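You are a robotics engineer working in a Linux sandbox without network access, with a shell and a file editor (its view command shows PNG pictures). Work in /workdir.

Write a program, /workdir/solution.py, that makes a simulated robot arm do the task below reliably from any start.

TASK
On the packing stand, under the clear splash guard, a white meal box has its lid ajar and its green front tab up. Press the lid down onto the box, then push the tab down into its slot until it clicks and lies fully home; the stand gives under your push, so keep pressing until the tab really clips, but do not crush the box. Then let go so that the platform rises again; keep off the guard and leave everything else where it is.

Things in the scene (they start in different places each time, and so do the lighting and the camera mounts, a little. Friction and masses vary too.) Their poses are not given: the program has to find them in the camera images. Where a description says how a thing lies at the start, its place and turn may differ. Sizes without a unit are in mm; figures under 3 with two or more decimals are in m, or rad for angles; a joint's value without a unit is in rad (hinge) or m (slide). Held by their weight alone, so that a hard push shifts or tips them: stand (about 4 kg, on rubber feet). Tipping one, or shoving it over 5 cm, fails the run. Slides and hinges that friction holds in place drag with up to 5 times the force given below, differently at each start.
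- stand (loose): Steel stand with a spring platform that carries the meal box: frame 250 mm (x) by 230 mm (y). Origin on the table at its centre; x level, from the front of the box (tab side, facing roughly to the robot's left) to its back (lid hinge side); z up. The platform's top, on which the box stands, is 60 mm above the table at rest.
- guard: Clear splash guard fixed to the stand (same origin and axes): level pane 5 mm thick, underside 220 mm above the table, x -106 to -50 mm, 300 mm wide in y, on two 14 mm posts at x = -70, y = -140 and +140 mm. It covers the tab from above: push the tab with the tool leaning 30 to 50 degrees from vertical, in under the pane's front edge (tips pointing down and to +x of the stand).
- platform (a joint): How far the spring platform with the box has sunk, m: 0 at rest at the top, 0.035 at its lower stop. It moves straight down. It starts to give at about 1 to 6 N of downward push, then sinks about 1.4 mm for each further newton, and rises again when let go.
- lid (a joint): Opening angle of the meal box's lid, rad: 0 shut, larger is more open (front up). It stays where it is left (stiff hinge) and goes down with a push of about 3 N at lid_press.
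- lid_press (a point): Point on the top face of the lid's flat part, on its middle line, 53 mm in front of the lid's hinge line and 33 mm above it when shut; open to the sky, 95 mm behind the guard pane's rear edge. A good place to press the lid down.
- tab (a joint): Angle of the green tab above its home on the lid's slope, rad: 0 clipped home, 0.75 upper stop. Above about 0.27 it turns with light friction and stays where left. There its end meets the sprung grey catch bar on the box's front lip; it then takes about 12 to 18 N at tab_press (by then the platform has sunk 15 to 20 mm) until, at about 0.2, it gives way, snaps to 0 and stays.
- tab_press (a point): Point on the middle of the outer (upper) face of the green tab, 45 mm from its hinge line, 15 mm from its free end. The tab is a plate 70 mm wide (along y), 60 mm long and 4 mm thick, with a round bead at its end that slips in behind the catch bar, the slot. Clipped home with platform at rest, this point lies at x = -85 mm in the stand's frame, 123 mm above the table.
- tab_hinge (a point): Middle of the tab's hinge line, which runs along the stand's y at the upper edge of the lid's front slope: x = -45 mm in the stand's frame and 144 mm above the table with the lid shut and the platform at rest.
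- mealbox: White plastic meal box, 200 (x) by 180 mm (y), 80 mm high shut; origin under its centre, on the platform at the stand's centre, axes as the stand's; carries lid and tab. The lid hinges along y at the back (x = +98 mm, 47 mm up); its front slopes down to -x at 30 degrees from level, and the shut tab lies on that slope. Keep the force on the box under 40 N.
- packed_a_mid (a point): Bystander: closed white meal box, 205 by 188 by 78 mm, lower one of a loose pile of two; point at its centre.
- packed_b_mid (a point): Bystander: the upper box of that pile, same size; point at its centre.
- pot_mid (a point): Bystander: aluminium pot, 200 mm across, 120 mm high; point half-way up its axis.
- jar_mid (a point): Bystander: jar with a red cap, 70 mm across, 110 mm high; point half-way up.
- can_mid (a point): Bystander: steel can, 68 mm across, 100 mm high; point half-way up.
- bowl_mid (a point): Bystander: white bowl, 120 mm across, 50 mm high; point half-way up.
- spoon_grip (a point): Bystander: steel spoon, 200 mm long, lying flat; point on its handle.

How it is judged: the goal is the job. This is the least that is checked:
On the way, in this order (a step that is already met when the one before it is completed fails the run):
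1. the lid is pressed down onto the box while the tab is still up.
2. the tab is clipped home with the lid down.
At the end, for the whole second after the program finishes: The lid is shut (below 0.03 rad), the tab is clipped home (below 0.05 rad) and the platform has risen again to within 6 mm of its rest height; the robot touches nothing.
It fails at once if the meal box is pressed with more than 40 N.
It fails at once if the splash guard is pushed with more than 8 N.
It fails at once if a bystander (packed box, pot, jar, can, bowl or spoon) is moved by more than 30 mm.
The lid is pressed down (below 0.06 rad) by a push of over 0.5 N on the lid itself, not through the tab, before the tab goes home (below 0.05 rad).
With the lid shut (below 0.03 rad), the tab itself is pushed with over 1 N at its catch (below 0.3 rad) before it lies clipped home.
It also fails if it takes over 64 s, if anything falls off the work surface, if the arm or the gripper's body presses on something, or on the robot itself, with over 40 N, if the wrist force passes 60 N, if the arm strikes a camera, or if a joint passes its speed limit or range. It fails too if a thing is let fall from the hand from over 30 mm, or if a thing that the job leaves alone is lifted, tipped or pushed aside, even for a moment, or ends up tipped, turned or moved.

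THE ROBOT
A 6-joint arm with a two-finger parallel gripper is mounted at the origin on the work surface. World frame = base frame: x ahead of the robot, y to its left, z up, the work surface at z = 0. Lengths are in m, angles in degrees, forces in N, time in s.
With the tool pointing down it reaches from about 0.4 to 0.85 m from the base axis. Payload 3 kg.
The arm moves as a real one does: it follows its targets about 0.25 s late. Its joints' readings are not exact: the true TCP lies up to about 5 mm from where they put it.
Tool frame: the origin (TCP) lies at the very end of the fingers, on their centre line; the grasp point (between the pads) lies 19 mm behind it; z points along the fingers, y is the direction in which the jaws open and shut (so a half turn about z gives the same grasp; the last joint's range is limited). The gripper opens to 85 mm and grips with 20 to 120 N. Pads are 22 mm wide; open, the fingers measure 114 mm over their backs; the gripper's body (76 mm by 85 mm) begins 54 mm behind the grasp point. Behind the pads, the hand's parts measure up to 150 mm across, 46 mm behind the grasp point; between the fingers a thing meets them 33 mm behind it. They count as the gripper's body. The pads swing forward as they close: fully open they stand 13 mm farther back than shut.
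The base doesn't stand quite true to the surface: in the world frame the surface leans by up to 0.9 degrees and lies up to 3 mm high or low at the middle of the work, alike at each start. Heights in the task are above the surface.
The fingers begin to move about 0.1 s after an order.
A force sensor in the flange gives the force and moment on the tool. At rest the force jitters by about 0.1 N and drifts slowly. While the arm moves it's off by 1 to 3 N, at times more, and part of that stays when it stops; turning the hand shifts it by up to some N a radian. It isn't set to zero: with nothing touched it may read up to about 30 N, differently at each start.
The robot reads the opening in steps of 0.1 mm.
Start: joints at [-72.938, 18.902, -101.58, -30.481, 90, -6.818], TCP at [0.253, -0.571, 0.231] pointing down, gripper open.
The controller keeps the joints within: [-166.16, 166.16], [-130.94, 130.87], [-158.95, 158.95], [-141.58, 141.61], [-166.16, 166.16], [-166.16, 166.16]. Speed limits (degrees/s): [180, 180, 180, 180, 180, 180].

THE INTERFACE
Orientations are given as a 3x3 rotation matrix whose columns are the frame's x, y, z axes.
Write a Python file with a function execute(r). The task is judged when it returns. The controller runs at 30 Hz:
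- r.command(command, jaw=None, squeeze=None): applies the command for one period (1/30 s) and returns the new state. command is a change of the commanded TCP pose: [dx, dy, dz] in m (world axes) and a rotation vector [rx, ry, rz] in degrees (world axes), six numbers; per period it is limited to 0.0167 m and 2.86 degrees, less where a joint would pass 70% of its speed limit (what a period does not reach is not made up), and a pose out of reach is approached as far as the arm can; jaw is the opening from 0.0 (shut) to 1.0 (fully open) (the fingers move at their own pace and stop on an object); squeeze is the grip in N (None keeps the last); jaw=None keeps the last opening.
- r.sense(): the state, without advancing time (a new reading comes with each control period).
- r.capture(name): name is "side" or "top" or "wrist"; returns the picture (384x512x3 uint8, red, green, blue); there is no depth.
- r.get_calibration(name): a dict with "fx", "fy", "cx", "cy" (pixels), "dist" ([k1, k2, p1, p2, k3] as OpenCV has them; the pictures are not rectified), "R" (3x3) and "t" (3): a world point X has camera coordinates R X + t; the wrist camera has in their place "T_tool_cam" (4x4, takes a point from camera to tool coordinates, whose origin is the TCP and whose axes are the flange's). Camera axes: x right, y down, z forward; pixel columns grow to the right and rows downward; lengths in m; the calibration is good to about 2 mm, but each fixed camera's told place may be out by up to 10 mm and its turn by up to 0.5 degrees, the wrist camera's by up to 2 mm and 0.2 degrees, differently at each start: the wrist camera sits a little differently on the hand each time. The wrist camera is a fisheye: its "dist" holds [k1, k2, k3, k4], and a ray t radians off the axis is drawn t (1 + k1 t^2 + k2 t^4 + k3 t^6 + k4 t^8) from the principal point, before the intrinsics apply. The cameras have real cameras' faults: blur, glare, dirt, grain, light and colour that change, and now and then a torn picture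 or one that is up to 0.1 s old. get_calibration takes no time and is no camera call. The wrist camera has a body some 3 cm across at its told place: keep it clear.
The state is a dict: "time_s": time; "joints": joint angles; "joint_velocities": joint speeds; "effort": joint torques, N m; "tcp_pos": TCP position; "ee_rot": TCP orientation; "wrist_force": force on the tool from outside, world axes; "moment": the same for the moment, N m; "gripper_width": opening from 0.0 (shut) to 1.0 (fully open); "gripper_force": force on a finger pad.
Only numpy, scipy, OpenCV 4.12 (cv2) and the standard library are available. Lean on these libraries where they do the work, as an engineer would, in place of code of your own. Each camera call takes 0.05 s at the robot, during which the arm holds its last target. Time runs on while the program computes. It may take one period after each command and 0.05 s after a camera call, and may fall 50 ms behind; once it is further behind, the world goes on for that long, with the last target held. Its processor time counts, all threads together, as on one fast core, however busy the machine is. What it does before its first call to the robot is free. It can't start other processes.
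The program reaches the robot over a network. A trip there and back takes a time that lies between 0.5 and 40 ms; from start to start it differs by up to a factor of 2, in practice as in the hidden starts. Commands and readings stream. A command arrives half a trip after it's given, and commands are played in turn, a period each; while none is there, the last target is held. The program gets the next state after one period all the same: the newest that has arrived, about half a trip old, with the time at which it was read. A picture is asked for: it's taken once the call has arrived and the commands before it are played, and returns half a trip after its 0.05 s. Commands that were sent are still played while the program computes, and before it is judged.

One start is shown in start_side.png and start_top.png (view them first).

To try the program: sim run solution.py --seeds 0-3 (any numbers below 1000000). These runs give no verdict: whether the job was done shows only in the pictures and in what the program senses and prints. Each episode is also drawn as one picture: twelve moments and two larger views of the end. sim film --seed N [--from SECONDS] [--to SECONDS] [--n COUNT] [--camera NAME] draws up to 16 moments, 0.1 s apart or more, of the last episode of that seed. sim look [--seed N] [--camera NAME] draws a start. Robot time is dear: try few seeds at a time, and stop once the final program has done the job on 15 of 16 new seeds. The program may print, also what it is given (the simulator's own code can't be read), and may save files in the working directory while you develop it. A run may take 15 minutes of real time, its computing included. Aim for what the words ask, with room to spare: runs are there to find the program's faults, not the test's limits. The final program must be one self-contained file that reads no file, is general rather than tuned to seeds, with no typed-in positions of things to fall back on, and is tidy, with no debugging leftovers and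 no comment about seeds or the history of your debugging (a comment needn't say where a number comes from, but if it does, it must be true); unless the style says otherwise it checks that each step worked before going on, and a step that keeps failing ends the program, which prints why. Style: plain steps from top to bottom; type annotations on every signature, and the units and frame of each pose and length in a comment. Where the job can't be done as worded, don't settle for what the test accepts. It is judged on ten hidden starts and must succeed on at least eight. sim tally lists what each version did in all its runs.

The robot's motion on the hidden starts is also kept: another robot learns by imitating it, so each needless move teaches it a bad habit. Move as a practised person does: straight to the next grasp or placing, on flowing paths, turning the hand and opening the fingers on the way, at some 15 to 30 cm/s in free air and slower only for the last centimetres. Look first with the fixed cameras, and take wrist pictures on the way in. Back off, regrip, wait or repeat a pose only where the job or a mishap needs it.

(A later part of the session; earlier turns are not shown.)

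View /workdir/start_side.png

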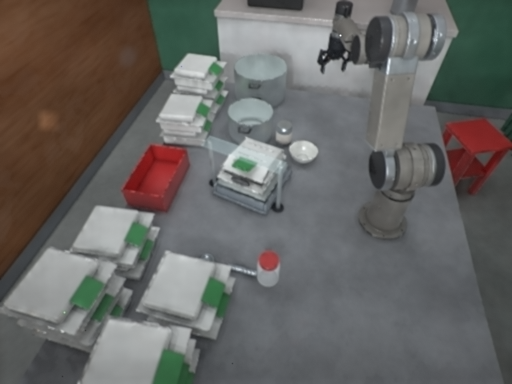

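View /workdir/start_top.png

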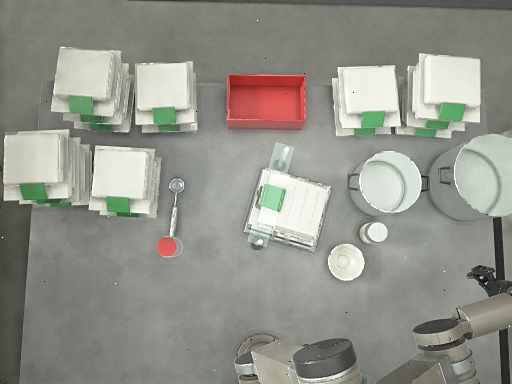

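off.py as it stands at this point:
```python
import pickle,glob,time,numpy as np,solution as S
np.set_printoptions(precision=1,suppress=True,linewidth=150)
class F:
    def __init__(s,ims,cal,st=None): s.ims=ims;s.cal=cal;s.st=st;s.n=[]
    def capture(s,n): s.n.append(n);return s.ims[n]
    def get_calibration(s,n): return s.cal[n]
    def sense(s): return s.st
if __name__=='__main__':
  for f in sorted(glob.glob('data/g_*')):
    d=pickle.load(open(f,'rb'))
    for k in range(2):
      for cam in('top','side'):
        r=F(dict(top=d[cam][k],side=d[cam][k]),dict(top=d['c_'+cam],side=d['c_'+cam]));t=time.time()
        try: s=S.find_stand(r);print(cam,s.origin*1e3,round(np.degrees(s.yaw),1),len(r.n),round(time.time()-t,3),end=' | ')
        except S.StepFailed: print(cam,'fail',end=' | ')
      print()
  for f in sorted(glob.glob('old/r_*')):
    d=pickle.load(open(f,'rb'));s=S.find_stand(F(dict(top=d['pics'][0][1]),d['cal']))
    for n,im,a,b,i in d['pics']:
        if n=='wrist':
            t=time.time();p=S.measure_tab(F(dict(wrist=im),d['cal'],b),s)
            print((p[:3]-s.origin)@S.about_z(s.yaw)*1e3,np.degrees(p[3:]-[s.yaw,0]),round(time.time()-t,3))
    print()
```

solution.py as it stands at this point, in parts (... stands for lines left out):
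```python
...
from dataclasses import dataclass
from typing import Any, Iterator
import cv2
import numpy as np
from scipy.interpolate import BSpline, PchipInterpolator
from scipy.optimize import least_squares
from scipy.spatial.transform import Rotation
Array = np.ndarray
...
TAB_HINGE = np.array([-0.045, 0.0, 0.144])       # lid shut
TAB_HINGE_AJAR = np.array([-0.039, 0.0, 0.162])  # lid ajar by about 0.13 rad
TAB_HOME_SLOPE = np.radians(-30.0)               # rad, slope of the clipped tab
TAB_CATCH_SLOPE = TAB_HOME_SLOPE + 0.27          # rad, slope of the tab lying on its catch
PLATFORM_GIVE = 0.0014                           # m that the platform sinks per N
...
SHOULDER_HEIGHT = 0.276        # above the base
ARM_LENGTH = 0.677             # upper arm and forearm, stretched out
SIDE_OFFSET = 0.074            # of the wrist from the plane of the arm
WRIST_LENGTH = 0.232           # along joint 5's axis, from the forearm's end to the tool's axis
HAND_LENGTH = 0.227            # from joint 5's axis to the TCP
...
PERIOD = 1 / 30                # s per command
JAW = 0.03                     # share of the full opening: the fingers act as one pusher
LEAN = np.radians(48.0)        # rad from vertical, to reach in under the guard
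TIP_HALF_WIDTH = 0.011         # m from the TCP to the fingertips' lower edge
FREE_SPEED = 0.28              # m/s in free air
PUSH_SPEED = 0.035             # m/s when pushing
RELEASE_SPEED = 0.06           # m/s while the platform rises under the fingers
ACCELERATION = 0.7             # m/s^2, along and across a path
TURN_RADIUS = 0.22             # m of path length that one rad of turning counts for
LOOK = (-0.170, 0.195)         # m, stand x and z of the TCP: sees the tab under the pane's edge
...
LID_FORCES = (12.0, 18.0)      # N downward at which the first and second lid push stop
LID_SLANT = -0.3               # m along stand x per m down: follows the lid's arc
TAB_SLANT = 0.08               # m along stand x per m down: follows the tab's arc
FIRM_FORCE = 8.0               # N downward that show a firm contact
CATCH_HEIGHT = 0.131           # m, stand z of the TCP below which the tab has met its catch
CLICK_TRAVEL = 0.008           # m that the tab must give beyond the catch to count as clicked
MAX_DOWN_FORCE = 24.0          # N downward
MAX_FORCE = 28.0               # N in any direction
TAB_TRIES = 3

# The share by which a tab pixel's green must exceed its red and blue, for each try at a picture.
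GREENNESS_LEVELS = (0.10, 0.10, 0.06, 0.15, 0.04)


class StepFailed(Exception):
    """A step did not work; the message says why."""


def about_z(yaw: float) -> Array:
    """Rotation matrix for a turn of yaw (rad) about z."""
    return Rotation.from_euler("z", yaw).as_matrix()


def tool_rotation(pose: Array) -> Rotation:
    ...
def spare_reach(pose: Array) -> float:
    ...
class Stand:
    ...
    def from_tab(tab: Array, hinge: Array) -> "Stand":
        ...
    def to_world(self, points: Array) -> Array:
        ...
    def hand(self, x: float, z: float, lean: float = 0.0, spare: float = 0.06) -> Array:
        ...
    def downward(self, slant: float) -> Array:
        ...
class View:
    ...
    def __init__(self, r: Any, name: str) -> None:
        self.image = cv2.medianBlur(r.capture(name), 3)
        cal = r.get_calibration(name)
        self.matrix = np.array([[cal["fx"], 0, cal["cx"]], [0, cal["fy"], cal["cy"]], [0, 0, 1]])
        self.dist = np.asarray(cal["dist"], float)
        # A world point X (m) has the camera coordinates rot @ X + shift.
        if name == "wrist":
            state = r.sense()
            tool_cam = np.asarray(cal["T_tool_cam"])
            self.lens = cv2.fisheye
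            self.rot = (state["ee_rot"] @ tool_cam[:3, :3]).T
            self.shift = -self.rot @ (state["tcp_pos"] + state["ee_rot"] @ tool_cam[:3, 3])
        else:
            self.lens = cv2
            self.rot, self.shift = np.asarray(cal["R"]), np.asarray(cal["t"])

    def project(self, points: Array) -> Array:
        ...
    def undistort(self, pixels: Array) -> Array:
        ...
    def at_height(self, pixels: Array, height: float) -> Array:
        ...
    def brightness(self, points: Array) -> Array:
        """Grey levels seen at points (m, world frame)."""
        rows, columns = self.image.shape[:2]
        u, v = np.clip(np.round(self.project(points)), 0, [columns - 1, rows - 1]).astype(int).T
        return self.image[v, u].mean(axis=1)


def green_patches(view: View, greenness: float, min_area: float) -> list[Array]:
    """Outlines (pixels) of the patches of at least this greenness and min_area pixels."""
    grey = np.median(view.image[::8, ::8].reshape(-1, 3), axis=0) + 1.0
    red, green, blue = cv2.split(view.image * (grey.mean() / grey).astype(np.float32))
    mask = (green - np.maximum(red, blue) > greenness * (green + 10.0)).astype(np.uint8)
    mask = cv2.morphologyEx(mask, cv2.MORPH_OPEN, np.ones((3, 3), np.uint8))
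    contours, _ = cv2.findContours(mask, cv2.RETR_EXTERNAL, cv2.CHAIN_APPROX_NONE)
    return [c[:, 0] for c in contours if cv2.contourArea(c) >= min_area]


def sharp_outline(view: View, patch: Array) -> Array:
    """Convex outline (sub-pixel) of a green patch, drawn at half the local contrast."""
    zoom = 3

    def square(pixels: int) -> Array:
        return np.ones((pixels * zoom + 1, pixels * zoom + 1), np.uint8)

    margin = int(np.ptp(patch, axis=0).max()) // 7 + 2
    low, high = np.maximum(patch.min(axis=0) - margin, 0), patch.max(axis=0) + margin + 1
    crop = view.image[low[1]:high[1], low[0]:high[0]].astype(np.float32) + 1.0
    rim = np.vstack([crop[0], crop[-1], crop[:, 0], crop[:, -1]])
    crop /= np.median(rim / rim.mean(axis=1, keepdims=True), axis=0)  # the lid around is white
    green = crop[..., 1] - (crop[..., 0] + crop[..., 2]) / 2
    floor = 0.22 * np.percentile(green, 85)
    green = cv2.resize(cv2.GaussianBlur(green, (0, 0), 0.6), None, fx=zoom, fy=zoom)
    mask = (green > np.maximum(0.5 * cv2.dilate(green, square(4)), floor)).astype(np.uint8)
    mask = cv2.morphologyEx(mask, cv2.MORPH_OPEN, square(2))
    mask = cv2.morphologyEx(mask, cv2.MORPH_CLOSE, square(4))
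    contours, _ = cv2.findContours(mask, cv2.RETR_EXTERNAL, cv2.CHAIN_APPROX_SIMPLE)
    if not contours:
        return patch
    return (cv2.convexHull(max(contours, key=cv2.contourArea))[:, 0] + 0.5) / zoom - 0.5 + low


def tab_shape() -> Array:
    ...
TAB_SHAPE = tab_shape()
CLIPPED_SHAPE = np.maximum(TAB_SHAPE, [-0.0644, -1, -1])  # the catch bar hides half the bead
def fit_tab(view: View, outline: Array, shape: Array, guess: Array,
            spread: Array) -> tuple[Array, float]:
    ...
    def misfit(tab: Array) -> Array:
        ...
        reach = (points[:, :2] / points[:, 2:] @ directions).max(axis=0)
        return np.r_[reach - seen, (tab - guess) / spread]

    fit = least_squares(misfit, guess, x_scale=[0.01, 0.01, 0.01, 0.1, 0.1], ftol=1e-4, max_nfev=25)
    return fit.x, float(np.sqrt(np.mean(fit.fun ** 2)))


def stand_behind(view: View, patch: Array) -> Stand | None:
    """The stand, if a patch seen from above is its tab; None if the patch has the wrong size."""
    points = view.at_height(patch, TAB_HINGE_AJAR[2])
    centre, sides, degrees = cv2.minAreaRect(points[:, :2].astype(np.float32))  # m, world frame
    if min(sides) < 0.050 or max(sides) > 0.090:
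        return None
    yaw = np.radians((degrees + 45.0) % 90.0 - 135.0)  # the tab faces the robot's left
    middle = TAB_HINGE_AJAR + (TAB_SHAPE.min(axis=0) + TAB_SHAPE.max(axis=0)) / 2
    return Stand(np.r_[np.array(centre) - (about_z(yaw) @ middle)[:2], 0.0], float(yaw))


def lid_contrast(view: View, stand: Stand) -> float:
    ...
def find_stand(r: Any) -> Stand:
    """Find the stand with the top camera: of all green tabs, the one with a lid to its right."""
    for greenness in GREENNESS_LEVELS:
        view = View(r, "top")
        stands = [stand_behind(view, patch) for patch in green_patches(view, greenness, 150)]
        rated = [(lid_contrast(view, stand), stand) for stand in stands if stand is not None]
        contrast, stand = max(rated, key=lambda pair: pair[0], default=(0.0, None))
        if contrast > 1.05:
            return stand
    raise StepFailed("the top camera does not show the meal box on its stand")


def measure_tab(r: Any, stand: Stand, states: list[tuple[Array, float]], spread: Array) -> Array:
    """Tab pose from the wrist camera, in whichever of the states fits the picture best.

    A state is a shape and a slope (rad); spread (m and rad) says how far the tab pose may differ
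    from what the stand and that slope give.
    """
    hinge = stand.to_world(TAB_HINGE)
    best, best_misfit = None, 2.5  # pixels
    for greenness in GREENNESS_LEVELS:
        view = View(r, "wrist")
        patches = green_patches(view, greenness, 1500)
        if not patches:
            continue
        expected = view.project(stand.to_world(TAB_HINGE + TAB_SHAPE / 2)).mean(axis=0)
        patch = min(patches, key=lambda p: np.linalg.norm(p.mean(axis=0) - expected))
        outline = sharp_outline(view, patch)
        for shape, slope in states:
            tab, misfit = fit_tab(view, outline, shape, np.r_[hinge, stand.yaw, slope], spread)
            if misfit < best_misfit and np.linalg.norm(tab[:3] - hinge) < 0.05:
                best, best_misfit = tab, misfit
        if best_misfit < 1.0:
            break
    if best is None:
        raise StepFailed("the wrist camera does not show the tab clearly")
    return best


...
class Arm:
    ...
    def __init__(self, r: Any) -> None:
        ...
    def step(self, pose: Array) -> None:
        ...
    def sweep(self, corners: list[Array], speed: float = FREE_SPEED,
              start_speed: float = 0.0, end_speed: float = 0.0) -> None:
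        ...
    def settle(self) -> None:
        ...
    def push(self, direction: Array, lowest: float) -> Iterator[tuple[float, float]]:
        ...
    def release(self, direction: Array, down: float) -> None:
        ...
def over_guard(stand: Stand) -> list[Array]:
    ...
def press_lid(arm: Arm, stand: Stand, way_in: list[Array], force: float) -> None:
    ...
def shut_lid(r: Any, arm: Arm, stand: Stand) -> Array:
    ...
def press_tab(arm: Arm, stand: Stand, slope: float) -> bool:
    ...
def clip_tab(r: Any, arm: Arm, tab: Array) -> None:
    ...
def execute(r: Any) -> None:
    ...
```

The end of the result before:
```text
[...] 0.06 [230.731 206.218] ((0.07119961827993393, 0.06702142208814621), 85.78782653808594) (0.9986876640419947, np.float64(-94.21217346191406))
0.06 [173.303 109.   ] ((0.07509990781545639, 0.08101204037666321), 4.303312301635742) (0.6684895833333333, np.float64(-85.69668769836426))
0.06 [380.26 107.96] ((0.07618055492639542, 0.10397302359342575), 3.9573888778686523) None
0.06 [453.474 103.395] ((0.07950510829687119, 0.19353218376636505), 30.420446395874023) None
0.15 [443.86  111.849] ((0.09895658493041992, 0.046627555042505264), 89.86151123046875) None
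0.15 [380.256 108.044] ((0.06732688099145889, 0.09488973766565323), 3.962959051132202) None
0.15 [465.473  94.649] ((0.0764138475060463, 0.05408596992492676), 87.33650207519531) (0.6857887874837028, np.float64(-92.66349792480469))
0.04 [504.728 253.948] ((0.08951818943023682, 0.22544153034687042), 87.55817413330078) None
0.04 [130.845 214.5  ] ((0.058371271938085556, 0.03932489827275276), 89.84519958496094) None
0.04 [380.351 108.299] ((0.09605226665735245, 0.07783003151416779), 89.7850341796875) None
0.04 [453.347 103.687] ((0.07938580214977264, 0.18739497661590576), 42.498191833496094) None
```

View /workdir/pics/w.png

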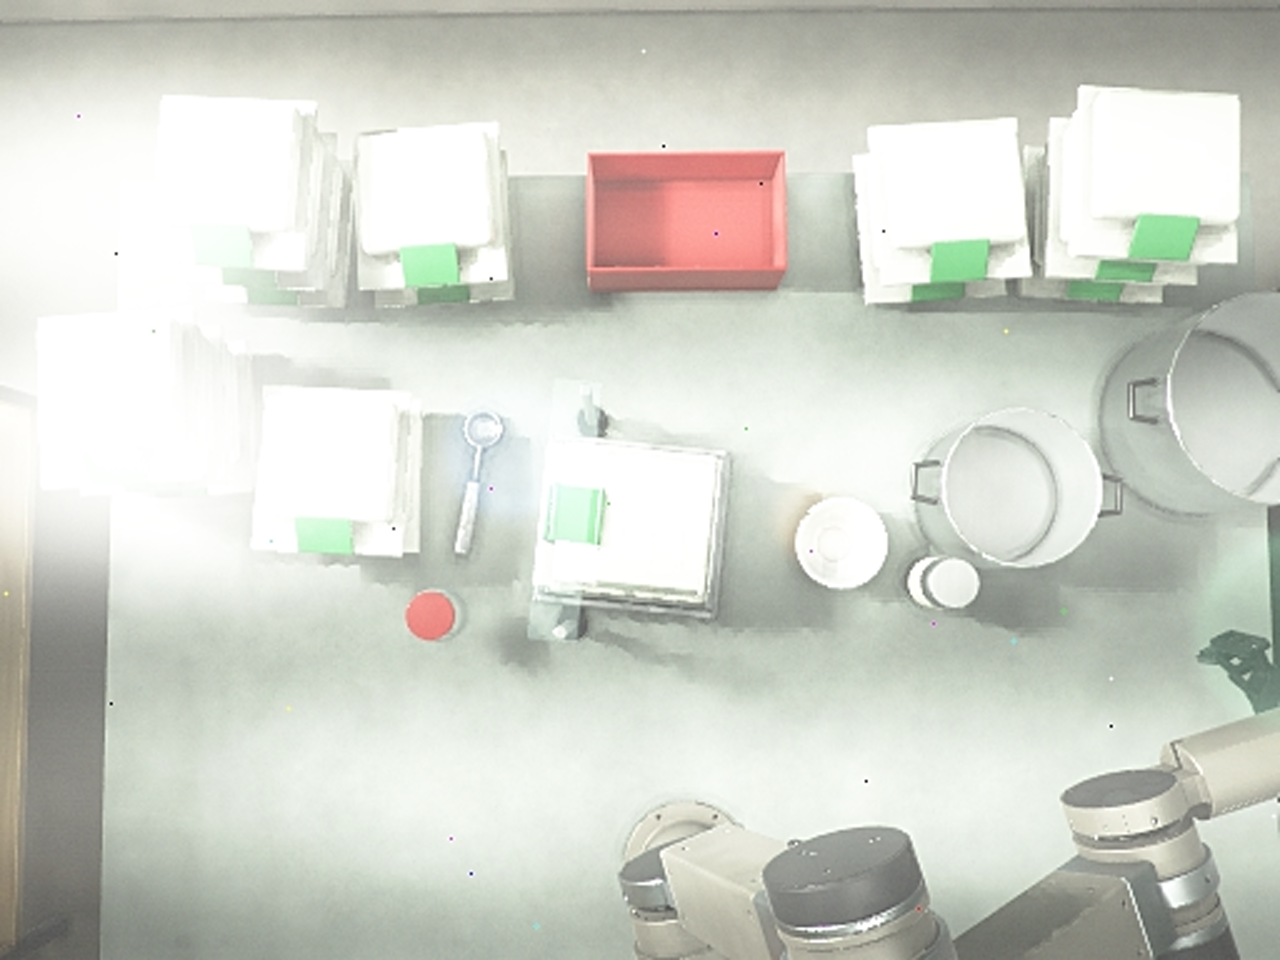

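```bash
cd /workdir; mkdir -p looks; time (for s in 11 $(seq 100 147); do p=$(sim look --seed $s --camera top | awk '{print $2}'); mv $p looks/top_$s.png; done); python3 - <<'E'
import cv2,glob,numpy as np
I=[cv2.resize(cv2.imread(f),(288,216),interpolation=cv2.INTER_AREA) for f in sorted(glob.glob('looks/top_*'))]
print(len(I),cv2.imread('looks/top_11.png').shape)
cv2.imwrite('pics/w.png',np.vstack([np.hstack(I[i:i+7]) for i in range(0,49,7)]))
E
```

View /workdir/pics/w.png

```text
49 (384, 512, 3)

real	4m41.727s
user	0m2.100s
sys	0m0.825s
```

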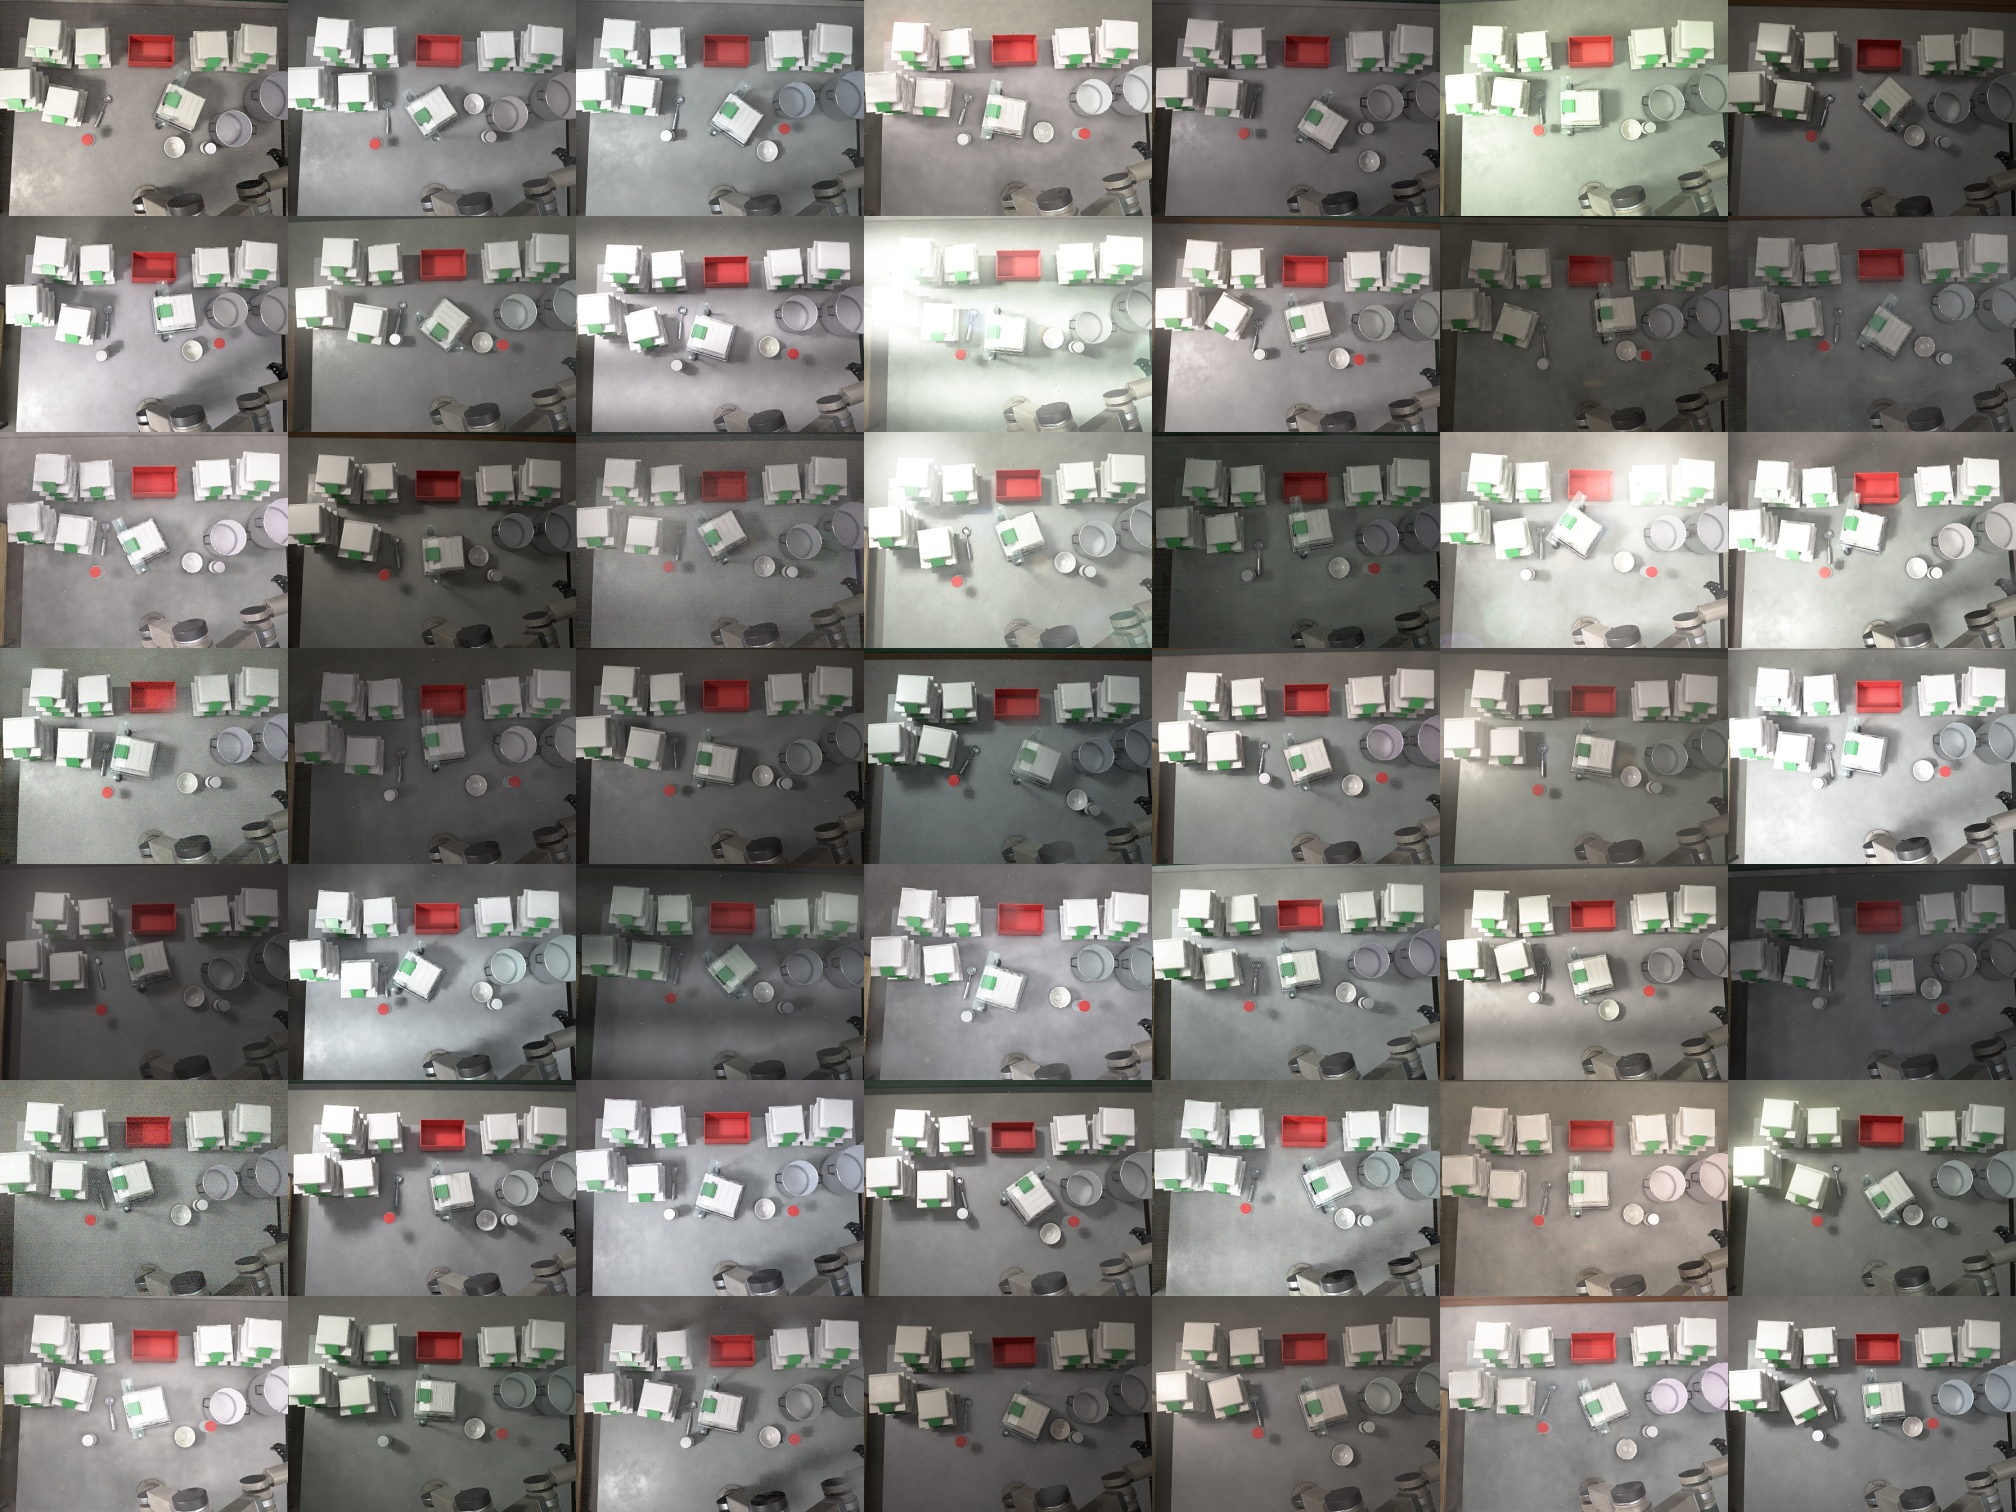

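```bash
cd /workdir; python3 - <<'E'
s=open('solution.py').read()
def R(a,b):
    global s
    assert s.count(a)==1,a
    s=s.replace(a,b)
def B(a,b,new):
    global s
    i=s.index(a);j=s.index(b,i);s=s[:i]+new+s[j:]
B('# The share by which','\n\nclass StepFailed','''# The pictures.
PICTURE_TRIES = 4
GREENNESS = (0.16, 0.10, 0.06, 0.035)  # shares by which a tab's green may exceed its red and blue
MAX_STAND_TURN = np.radians(52.0)      # rad by which the tab may face away from the robot's left
''')
B('def green_patches','def sharp_outline','''def green_patches(view: View, greenness: float, min_area: float) -> list[Array]:
    """Outlines (pixels) of the patches of at least this greenness and min_area pixels."""
    mask = (view.greenness > greenness).astype(np.uint8)
    mask = cv2.morphologyEx(mask, cv2.MORPH_OPEN, np.ones((3, 3), np.uint8))
    contours, _ = cv2.findContours(mask, cv2.RETR_EXTERNAL, cv2.CHAIN_APPROX_NONE)
    return [c[:, 0] for c in contours if cv2.contourArea(c) >= min_area]


''')
R('''        cal = r.get_calibration(name)
''','''        grey = np.median(self.image[::8, ::8].reshape(-1, 3), axis=0) + 1.0
        red, green, blue = cv2.split(self.image * (grey.mean() / grey).astype(np.float32))
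        self.greenness = (green - np.maximum(red, blue)) / (green + 10.0)
        cal = r.get_calibration(name)
''')
B('def stand_behind','def measure_tab','''def lid_evidence(view: View, stand: Stand) -> float:
    """The chance that a spot on this stand's white lid is brighter than one round its box."""
    steps = np.linspace(-1, 1, 7)
    # Sample points in m, stand frame.
    lid = [[0.025 + 0.04 * a, 0.06 * b, 0.15] for a in steps for b in steps]
    around = [[0.01 + 0.09 * a, y, 0.06] for a in steps for y in (-0.135, 0.135)]
    around += [[x, 0.09 * b, 0.06] for b in steps for x in (-0.155, 0.14)]
    inside = view.brightness(stand.to_world(np.array(lid)))
    outside = view.brightness(stand.to_world(np.array(around)))
    return float(np.mean(inside[:, None] > outside + 2.0))


def possible_stands(view: View, patch: Array) -> Iterator[tuple[float, Stand]]:
    """The stands whose raised tab a patch seen from above could be, each with a score up to 1."""
    points = view.at_height(patch, TAB_HINGE_AJAR[2])[:, :2].astype(np.float32)  # m, world frame
    centre, sides, degrees = cv2.minAreaRect(points)
    size_error = float(np.linalg.norm(np.array(sides) - 0.070))  # m
    if size_error > 0.025:
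        return
    unfilled = 1.0 - cv2.contourArea(points) / np.prod(sides)
    middle = TAB_HINGE_AJAR + (TAB_SHAPE.min(axis=0) + TAB_SHAPE.max(axis=0)) / 2  # m, stand frame
    for yaw in np.radians(degrees % 90.0 - np.array([90.0, 180.0])):
        if abs(yaw + np.pi / 2) < MAX_STAND_TURN:
            stand = Stand(np.r_[centre - (about_z(yaw) @ middle)[:2], 0.0], float(yaw))
            yield lid_evidence(view, stand) - 5.0 * size_error - 0.5 * unfilled, stand


def find_stand(r: Any) -> Stand:
    """Find the stand with the top camera: of all green tabs, the one that faces left."""
    for _ in range(PICTURE_TRIES):
        view = View(r, "top")
        patches = [patch for level in GREENNESS for patch in green_patches(view, level, 200)]
        scored = [pair for patch in patches for pair in possible_stands(view, patch)]
        score, stand = max(scored, key=lambda pair: pair[0], default=(0.0, None))
        if score > 0.7:
            return stand
    raise StepFailed("the top camera does not show the meal box on its stand")


''')
B('    for greenness in GREENNESS_LEVELS','        outline = sharp','''    expected = stand.to_world(TAB_HINGE + TAB_SHAPE.mean(axis=0))  # m, world frame
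    for greenness in np.roll(GREENNESS, -1):
        view = View(r, "wrist")
        patches = green_patches(view, greenness, 1500)
        if not patches:
            continue
        patch = min(patches, key=lambda p: np.linalg.norm(p.mean(axis=0) - view.project(expected)))
''')
open('solution.py','w').write(s)
E
cat > off4.py <<'E'
import pickle,glob,time,numpy as np,solution as S,cv2
from off import F
np.set_printoptions(precision=3,suppress=True,linewidth=150)
G=[pickle.load(open(f,'rb')) for f in sorted(glob.glob('data/g_*'))]
cal=G[0]['c_top']
I=[(f[6:],cv2.imread(f)[...,::-1].copy(),cal) for f in sorted(glob.glob('looks/top_*'))]+[('g',g['top'][0],g['c_top']) for g in G]
T=[]
for n,im,c in I:
    t=time.time();v=S.View(F(dict(top=im),dict(top=c)),'top')
    sc=sorted([p for l in S.GREENNESS for q in S.green_patches(v,l,200) for p in S.possible_stands(v,q)],key=lambda p:-p[0]);t=time.time()-t
    b=sc[0][1];other=[p[0] for p in sc if np.linalg.norm(p[1].origin-b.origin)>.03]
    same=[np.degrees(p[1].yaw) for p in sc if np.linalg.norm(p[1].origin-b.origin)<.03]
    az=np.degrees(np.arctan2(b.origin[1],b.origin[0]))
    print(n,'%.2f vs %.2f'%(sc[0][0],max(other+[0])),b.origin[:2],np.round(same),'reach %.0f'%(1e3*S.spare_reach(b.hand(-.088,.16,S.LEAN,-1))),'t %.3f'%t)
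    o=cv2.resize(im[...,::-1],None,fx=2,fy=2)
    cv2.polylines(o,[np.int32(2*v.project(b.to_world(np.array([[-.04,-.08,.16],[.09,-.08,.14],[.09,.08,.14],[-.04,.08,.16]]))))],True,(0,0,255))
    cv2.circle(o,np.int32(2*v.project(b.to_world(np.array([.045,0,.145])))[0]),3,(255,0,0),-1)
    T.append(o[250:510,400:720])
cv2.imwrite('pics/w.png',cv2.resize(np.vstack([np.hstack(T[i:i+7]) for i in range(0,49,7)]),None,fx=.85,fy=.85,interpolation=cv2.INTER_AREA))
E
python3 off4.py
```

View /workdir/pics/w.png

```text
top_100.png 0.92 vs 0.34 [ 0.526 -0.143] [-115. -112. -115. -114.] reach 225 t 0.028
top_101.png 0.91 vs 0.27 [0.508 0.059] [-59. -58. -57. -57.] reach 444 t 0.024
top_102.png 0.92 vs 0.30 [ 0.462 -0.035] [-125. -124. -123. -121.] reach 197 t 0.022
top_103.png 0.94 vs 0.27 [0.486 0.079] [ -99. -101. -102.  -99.] reach 227 t 0.022
top_104.png 0.91 vs 0.28 [ 0.428 -0.081] [-124. -121. -122. -123.] reach 249 t 0.019
top_105.png 0.92 vs 0.25 [0.522 0.083] [-90. -89. -89.] reach 245 t 0.020
top_106.png 0.96 vs 0.23 [ 0.561 -0.024] [-45. -45. -43. -45.] reach 455 t 0.023
top_107.png 0.93 vs 0.31 [ 0.59  -0.106] [-82. -83. -82. -81.] reach 337 t 0.020
top_108.png 0.94 vs 0.28 [ 0.528 -0.009] [-39. -41. -40. -39.] reach 488 t 0.025
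top_109.png 0.94 vs 0.19 [0.453 0.113] [-106. -106. -106. -104.] reach 196 t 0.020
top_11.png 0.26 vs 0.11 [ 0.799 -0.623] [-93.] reach -6 t 0.013
top_110.png 0.94 vs 0.27 [ 0.535 -0.004] [-78. -77. -77. -79.] reach 364 t 0.019
top_111.png 0.94 vs 0.34 [ 0.576 -0.113] [-85. -90. -82.] reach 338 t 0.029
top_112.png 0.89 vs 0.32 [ 0.478 -0.014] [-126. -124. -125.] reach 172 t 0.027
top_113.png 0.93 vs 0.42 [0.513 0.073] [-65. -66. -64.] reach 401 t 0.024
top_114.png 0.93 vs 0.18 [ 0.439 -0.001] [-90. -90. -86. -90.] reach 363 t 0.024
top_115.png 0.90 vs 0.42 [0.561 0.053] [-60. -59. -60.] reach 401 t 0.024
top_116.png 0.93 vs 0.15 [ 0.556 -0.003] [-72. -72. -70.] reach 380 t 0.022
top_117.png 0.94 vs 0.36 [ 0.59 -0.02] [-82. -78. -79. -80.] reach 303 t 0.021
top_118.png 0.92 vs 0.22 [0.574 0.097] [-123. -124.] reach 48 t 0.018
top_119.png 0.94 vs 0.30 [0.586 0.116] [-104. -102. -102. -101.] reach 106 t 0.020
top_120.png 0.92 vs 0.28 [0.524 0.123] [-100.  -98. -100. -101.] reach 164 t 0.053
top_121.png 0.94 vs 0.30 [0.604 0.002] [-84. -85. -85. -84.] reach 268 t 0.030
top_122.png 0.92 vs 0.30 [0.486 0.085] [-101. -101.  -99.  -98.] reach 213 t 0.092
top_123.png 0.91 vs 0.09 [ 0.488 -0.098] [-113. -112. -114.] reach 254 t 0.036
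top_124.png 0.93 vs 0.14 [ 0.501 -0.004] [-73. -74. -73. -73.] reach 417 t 0.105
top_125.png 0.91 vs 0.21 [0.535 0.004] [ -98. -101. -102.] reach 243 t 0.056
top_126.png 0.92 vs 0.28 [0.545 0.112] [-101.  -99. -101.] reach 154 t 0.109
top_127.png 0.93 vs 0.17 [0.582 0.043] [-81. -79. -79. -82.] reach 280 t 0.080
top_128.png 0.92 vs 0.27 [0.507 0.14 ] [-119. -119. -119. -118.] reach 95 t 0.123
top_129.png 0.94 vs 0.48 [ 0.546 -0.009] [-50. -50. -51. -54.] reach 462 t 0.066
top_130.png 0.91 vs 0.31 [0.44  0.106] [-104. -105. -104. -104.] reach 217 t 0.082
top_131.png 0.93 vs 0.15 [0.54  0.045] [-80. -81. -81. -82.] reach 317 t 0.044
top_132.png 0.92 vs 0.32 [0.506 0.024] [-79. -76. -77. -77.] reach 363 t 0.095
top_133.png 0.94 vs 0.38 [ 0.49 -0.06] [-90. -86. -86. -85.] reach 362 t 0.067
top_134.png 0.91 vs 0.23 [0.554 0.132] [-78. -77. -76.] reach 252 t 0.104
top_135.png 0.94 vs 0.19 [ 0.506 -0.048] [-81. -81. -82. -81.] reach 398 t 0.054
top_136.png 0.91 vs 0.33 [0.481 0.064] [-107. -106. -108. -108.] reach 201 t 0.104
top_137.png 0.45 vs 0.18 [ 0.569 -0.078] [-57. -55. -56. -54.] reach 436 t 0.067
top_138.png 0.92 vs 0.26 [ 0.557 -0.115] [-67. -68. -70. -69.] reach 429 t 0.101
top_139.png 0.98 vs 0.40 [0.519 0.039] [-90. -90. -87.] reach 277 t 0.057
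top_140.png 0.94 vs 0.22 [ 0.488 -0.034] [-57. -58. -56. -57.] reach 508 t 0.108
top_141.png 0.92 vs 0.40 [0.502 0.055] [-77. -77. -77.] reach 353 t 0.057
top_142.png 0.93 vs 0.18 [0.553 0.043] [-94. -94. -90. -90.] reach 224 t 0.076
top_143.png 0.93 vs 0.37 [0.492 0.061] [-101. -101. -101. -101.] reach 223 t 0.043
top_144.png 0.92 vs 0.23 [ 0.456 -0.037] [-115. -115. -117. -115.] reach 244 t 0.081
top_145.png 0.93 vs 0.17 [ 0.517 -0.091] [-73. -74. -75. -75.] reach 443 t 0.172
top_146.png 0.89 vs 0.30 [ 0.521 -0.046] [-68. -69. -68.] reach 446 t 0.079
top_147.png 0.93 vs 0.17 [ 0.543 -0.007] [-86. -84. -85. -90.] reach 313 t 0.043
g 0.93 vs 0.30 [ 0.571 -0.058] [-102. -103. -102. -104.] reach 220 t 0.104
g 0.94 vs 0.33 [0.589 0.102] [-89. -89. -89. -88.] reach 188 t 0.055
g 0.93 vs 0.31 [ 0.562 -0.092] [-108. -106. -108. -108.] reach 214 t 0.131
g 0.93 vs 0.27 [ 0.612 -0.104] [-104. -104. -104. -104.] reach 193 t 0.076
g 0.92 vs 0.16 [ 0.617 -0.13 ] [-72. -70. -72. -72.] reach 357 t 0.092
g 0.94 vs 0.30 [ 0.503 -0.099] [-92. -87. -88. -92.] reach 364 t 0.041
g 0.91 vs 0.47 [0.541 0.028] [ -99. -102.  -98. -100.] reach 220 t 0.072
g 0.91 vs 0.30 [0.604 0.088] [-112. -110. -112. -110.] reach 71 t 0.035
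```

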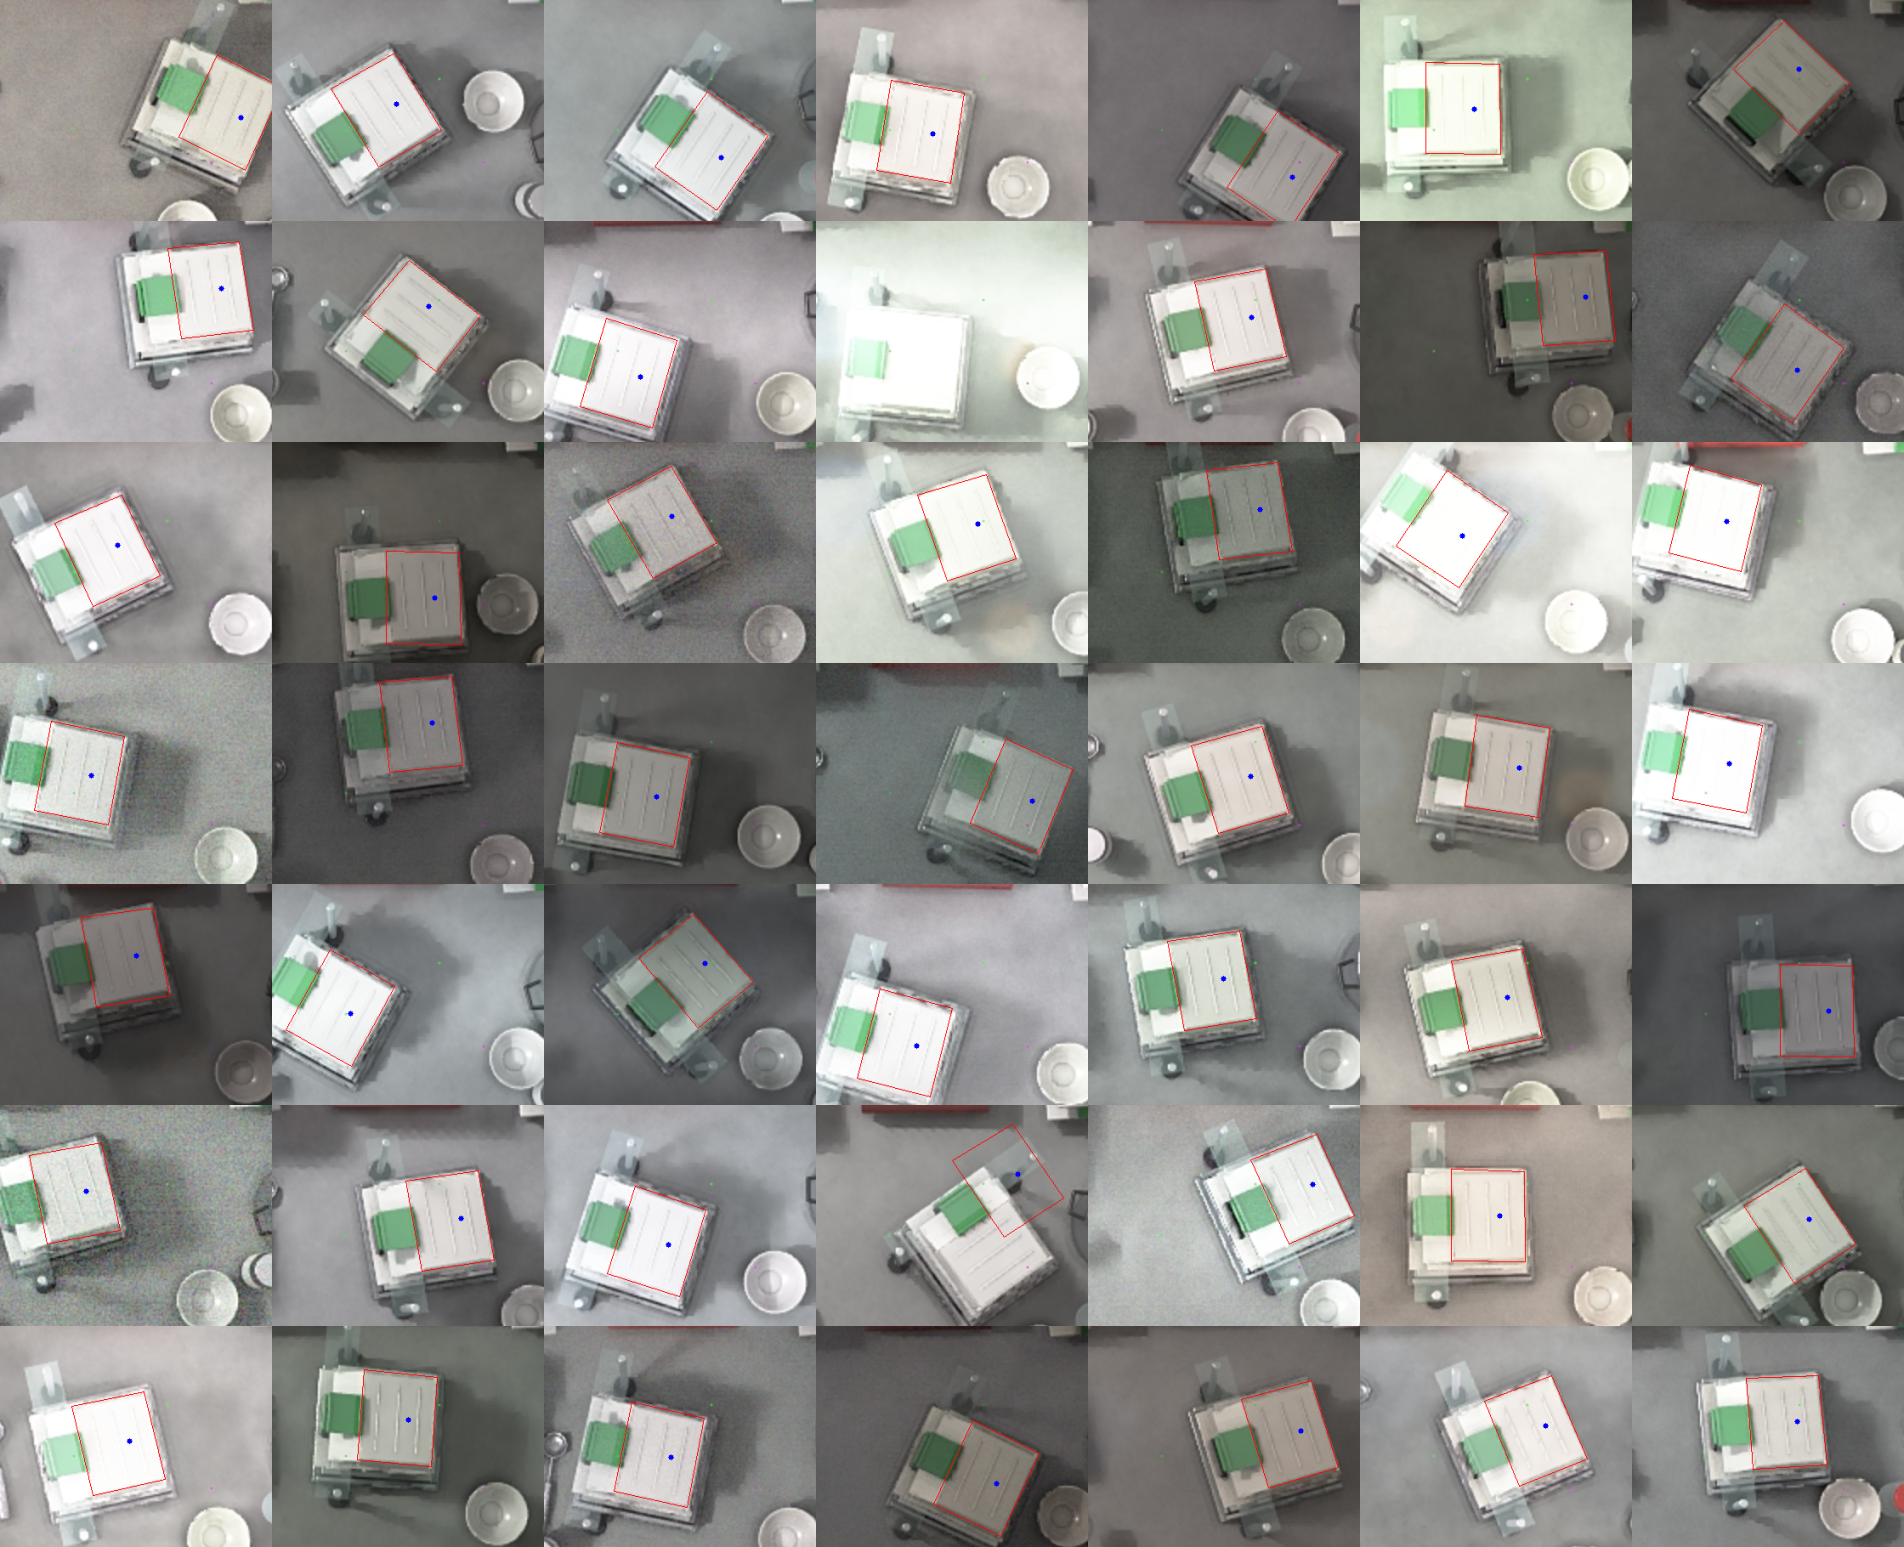

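```bash
cd /workdir; cat > kin2.py <<'E'
import pickle,glob,numpy as np,solution as S
np.set_printoptions(precision=0,suppress=True,linewidth=170)
d1,L2,L3,d4,d5,d6=.276,.362,.315,.074,.232,.227
def ik(p,Rm):
    z=Rm[:,2];w=p-d6*z;q1=np.arctan2(w[1],w[0])-np.arcsin(min(1,d4/np.hypot(*w[:2])));R=S.about_z(q1)
    a=np.cross(z,R[:,1]);a/=np.linalg.norm(a);c=(w-d5*a-[0,0,d1])@R;r=np.hypot(c[0],c[2])
    e=np.arccos(np.clip((r*r-L2**2-L3**2)/(2*L2*L3),-1,1));q2=np.arctan2(c[0],c[2])-np.arctan2(L3*np.sin(e),L2+L3*np.cos(e))
    al=a@R;q4=np.arctan2(al[0],al[2])-q2-e
    return np.degrees([q1,q2,-e,q4,np.arccos(-z@R[:,1]),np.arctan2(-(a@Rm[:,1]),a@Rm[:,0])]),(L2+L3-r)*1e3,np.hypot(*w[:2])*1e3
def ikp(p): return ik(p[:3],S.tool_rotation(p).as_matrix())
if __name__=='__main__':
  s=pickle.load(open(sorted(glob.glob('data/r_*'))[0],'rb'))['log'][220][1];print(s['joints'],ik(s['tcp_pos'],s['ee_rot']))
  for o in((.43,-.1),(.43,.1),(.5,0),(.53,.13),(.6,-.1),(.6,.1)):
    for yaw in(-35,-50,-65,-120,-135,-148):
        st=S.Stand(np.r_[o,0],np.radians(yaw));print(o,yaw,end=' ')
        for x,z in((-.17,.195),(-.088,.16),(-.085,.105)):
            q,m,w=ikp(st.hand(x,z,S.LEAN,-9));print(q,'%4.0f %3.0f'%(m,w),end=' | ')
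        print()
E
python3 kin2.py
```

```text
[   8.   33. -126.  -82.   43.   74.] (array([   8.,   33., -126.,  -82.,   43.,   74.]), np.float64(366.8046762129735), np.float64(541.9574822494802))
(0.43, -0.1) -35 [   7. -216. -169.   97.   60.   31.]  599 179 | [  -7.  101. -158. -213.   70.   20.]  542 225 | [  -7.  104. -149. -208.   70.   19.]  489 227 | 
(0.43, -0.1) -50 [  21.  104. -180. -214.   45.   62.]  639 266 | [   5.   82. -162. -186.   53.   44.]  559 282 | [   4.   91. -153. -187.   53.   43.]  512 283 | 
(0.43, -0.1) -65 [  24.    1. -159.  -72.   42.   88.]  546 354 | [  10.   45. -161. -133.   44.   68.]  557 348 | [  10.   66. -157. -149.   44.   68.]  532 348 | 
(0.43, -0.1) -120 [ 11.  24. -89.  13.  56. 143.]  192 630 | [   5.   18. -107.   -3.   52.  136.]  273 572 | [   5.   24. -111.  -13.   52.  136.]  294 570 | 
(0.43, -0.1) -135 [  6.  33. -71.  26.  62. 151.]  127 684 | [  1.  25. -93.  10.  59. 147.]  210 617 | [  1.  29. -98.   1.  59. 147.]  231 615 | 
(0.43, -0.1) -148 [  0.  41. -57.  36.  67. 158.]   81 722 | [ -3.  30. -83.  19.  65. 155.]  167 649 | [ -4.  34. -88.  11.  64. 154.]  188 646 | 
(0.43, 0.1) -35 [  50.    7. -164.  -88.   42.   82.]  573 331 | [  35.   56. -162. -149.   46.   62.]  563 331 | [  35.   74. -156. -161.   46.   61.]  530 331 | 
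(0.43, 0.1) -50 [  49.   -1. -144.  -43.   43.  104.]  463 417 | [  38.   21. -154.  -87.   42.   86.]  516 398 | [  37.   41. -153. -108.   42.   86.]  515 397 | 
(0.43, 0.1) -65 [  46.    6. -124.  -18.   46.  120.]  358 498 | [  37.   11. -138.  -46.   43.  107.]  431 463 | [  36.   23. -141.  -61.   43.  107.]  446 462 | 
(0.43, 0.1) -120 [ 27.  40. -59.  34.  66. 157.]   87 717 | [ 23.  29. -84.  18.  64. 154.]  172 645 | [ 23.  33. -89.   9.  64. 153.]  193 642 | 
(0.43, 0.1) -135 [ 21.  48. -43.  44.  73. 164.]   47 751 | [ 18.  35. -74.  27.  71. 161.]  135 673 | [ 18.  38. -79.  18.  70. 161.]  155 670 | 
(0.43, 0.1) -148 [ 16.  54. -31.  52.  78. 169.]   24 770 | [ 14.  38. -67.  31.  77. 168.]  113 689 | [ 14.  40. -73.  23.  77. 168.]  133 686 | 
(0.5, 0) -35 [  27.   63. -167. -168.   49.   51.]  588 295 | [  14.   68. -153. -167.   56.   37.]  513 325 | [  13.   80. -146. -172.   56.   37.]  472 326 | 
(0.5, 0) -50 [  31.   17. -155.  -92.   43.   77.]  526 383 | [  19.   46. -152. -129.   46.   61.]  505 388 | [  19.   62. -147. -141.   46.   60.]  480 389 | 
(0.5, 0) -65 [  32.    8. -136.  -48.   42.  100.]  422 471 | [  21.   25. -143.  -82.   42.   85.]  458 455 | [  21.   40. -143.  -97.   42.   84.]  456 455 | 
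(0.5, 0) -120 [ 18.  41. -59.  29.  60. 149.]   87 731 | [ 13.  32. -83.  13.  57. 144.]  168 667 | [ 13.  36. -87.   4.  57. 144.]  187 664 | 
(0.5, 0) -135 [ 12.  53. -35.  45.  66. 157.]   30 777 | [  9.  39. -68.  25.  64. 154.]  115 705 | [  9.  42. -74.  17.  64. 154.]  134 703 | 
(0.5, 0) -148 [  8.  70.  -0.  66.  72. 163.]   -6 807 | [  5.  44. -57.  34.  70. 161.]   81 730 | [  5.  46. -63.  25.  70. 161.]  100 728 | 
(0.53, 0.13) -35 [  42.   25. -150. -100.   44.   71.]  497 411 | [  31.   46. -144. -125.   47.   56.]  463 423 | [  30.   60. -140. -135.   47.   56.]  440 424 | 
(0.53, 0.13) -50 [  43.   15. -133.  -55.   42.   94.]  402 499 | [  33.   30. -137.  -85.   42.   80.]  423 490 | [  33.   43. -136.  -97.   43.   79.]  418 490 | 
(0.53, 0.13) -65 [  41.   19. -111.  -23.   44.  113.]  293 584 | [  33.   24. -122.  -47.   43.  102.]  347 556 | [  33.   33. -124.  -58.   43.  101.]  356 555 | 
(0.53, 0.13) -120 [ 26.  70.  -0.  62.  65. 156.]   -6 817 | [ 22.  46. -55.  30.  63. 153.]   77 747 | [ 22.  48. -62.  21.  63. 153.]   95 744 | 
(0.53, 0.13) -135 [ 21.  71.  -0.  64.  72. 163.]  -50 854 | [ 18.  54. -38.  42.  70. 161.]   37 777 | [ 18.  55. -46.  33.  70. 161.]   55 774 | 
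(0.53, 0.13) -148 [ 16.  71.  -0.  65.  78. 169.]  -74 874 | [ 14.  61. -23.  52.  77. 168.]   14 794 | [ 14.  60. -35.  41.  77. 168.]   32 791 | 
(0.6, -0.1) -35 [   4.   58. -151. -160.   62.   28.]  504 336 | [  -4.   61. -137. -152.   67.   22.]  427 393 | [  -4.   72. -131. -157.   68.   22.]  393 395 | 
(0.6, -0.1) -50 [  12.   40. -146. -123.   49.   52.]  473 414 | [   3.   53. -135. -131.   54.   42.]  413 446 | [   3.   64. -130. -138.   54.   41.]  387 447 | 
(0.6, -0.1) -65 [  16.   26. -134.  -80.   43.   77.]  408 502 | [   7.   41. -130. -101.   45.   64.]  390 509 | [   6.   53. -128. -110.   45.   63.]  376 510 | 
(0.6, -0.1) -120 [  9.  52. -42.  31.  55. 140.]   44 793 | [  4.  42. -69.  11.  52. 135.]  117 739 | [  4.  46. -73.   3.  52. 135.]  132 737 | 
(0.6, -0.1) -135 [  4.  72.  -0.  58.  61. 150.]  -29 851 | [  1.  53. -44.  31.  59. 147.]   50 786 | [  0.  55. -51.  23.  59. 147.]   66 783 | 
(0.6, -0.1) -148 [  0.  72.  -0.  61.  67. 158.]  -78 891 | [ -3.  67. -14.  52.  65. 155.]    5 818 | [ -3.  64. -29.  39.  65. 155.]   21 816 | 
(0.6, 0.1) -35 [  33.   35. -143. -112.   47.   58.]  459 437 | [  23.   50. -134. -124.   51.   47.]  409 462 | [  23.   62. -130. -132.   51.   47.]  386 463 | 
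(0.6, 0.1) -50 [  35.   24. -129.  -69.   42.   83.]  384 525 | [  26.   39. -128.  -92.   44.   70.]  379 527 | [  26.   50. -126. -101.   44.   69.]  369 527 | 
(0.6, 0.1) -65 [  35.   24. -109.  -33.   43.  104.]  281 612 | [  27.   31. -116.  -55.   42.   93.]  317 593 | [  27.   40. -117.  -65.   42.   92.]  320 593 | 
(0.6, 0.1) -120 [ 22.  72.  -0.  59.  63. 153.]  -45 864 | [ 19.  56. -37.  37.  61. 149.]   35 796 | [ 18.  57. -45.  27.  60. 149.]   51 794 | 
(0.6, 0.1) -135 [ 17.  72.  -0.  62.  70. 161.]  -96 906 | [ 15.  73.  -0.  60.  68. 159.]  -12 831 | [ 15.  71. -14.  49.  68. 159.]    5 828 | 
(0.6, 0.1) -148 [ 13.  73.  -0.  64.  76. 167.] -127 930 | [ 11.  74.  -0.  63.  75. 166.]  -39 851 | [ 11.  78.  -0.  58.  75. 166.]  -23 848 |
```

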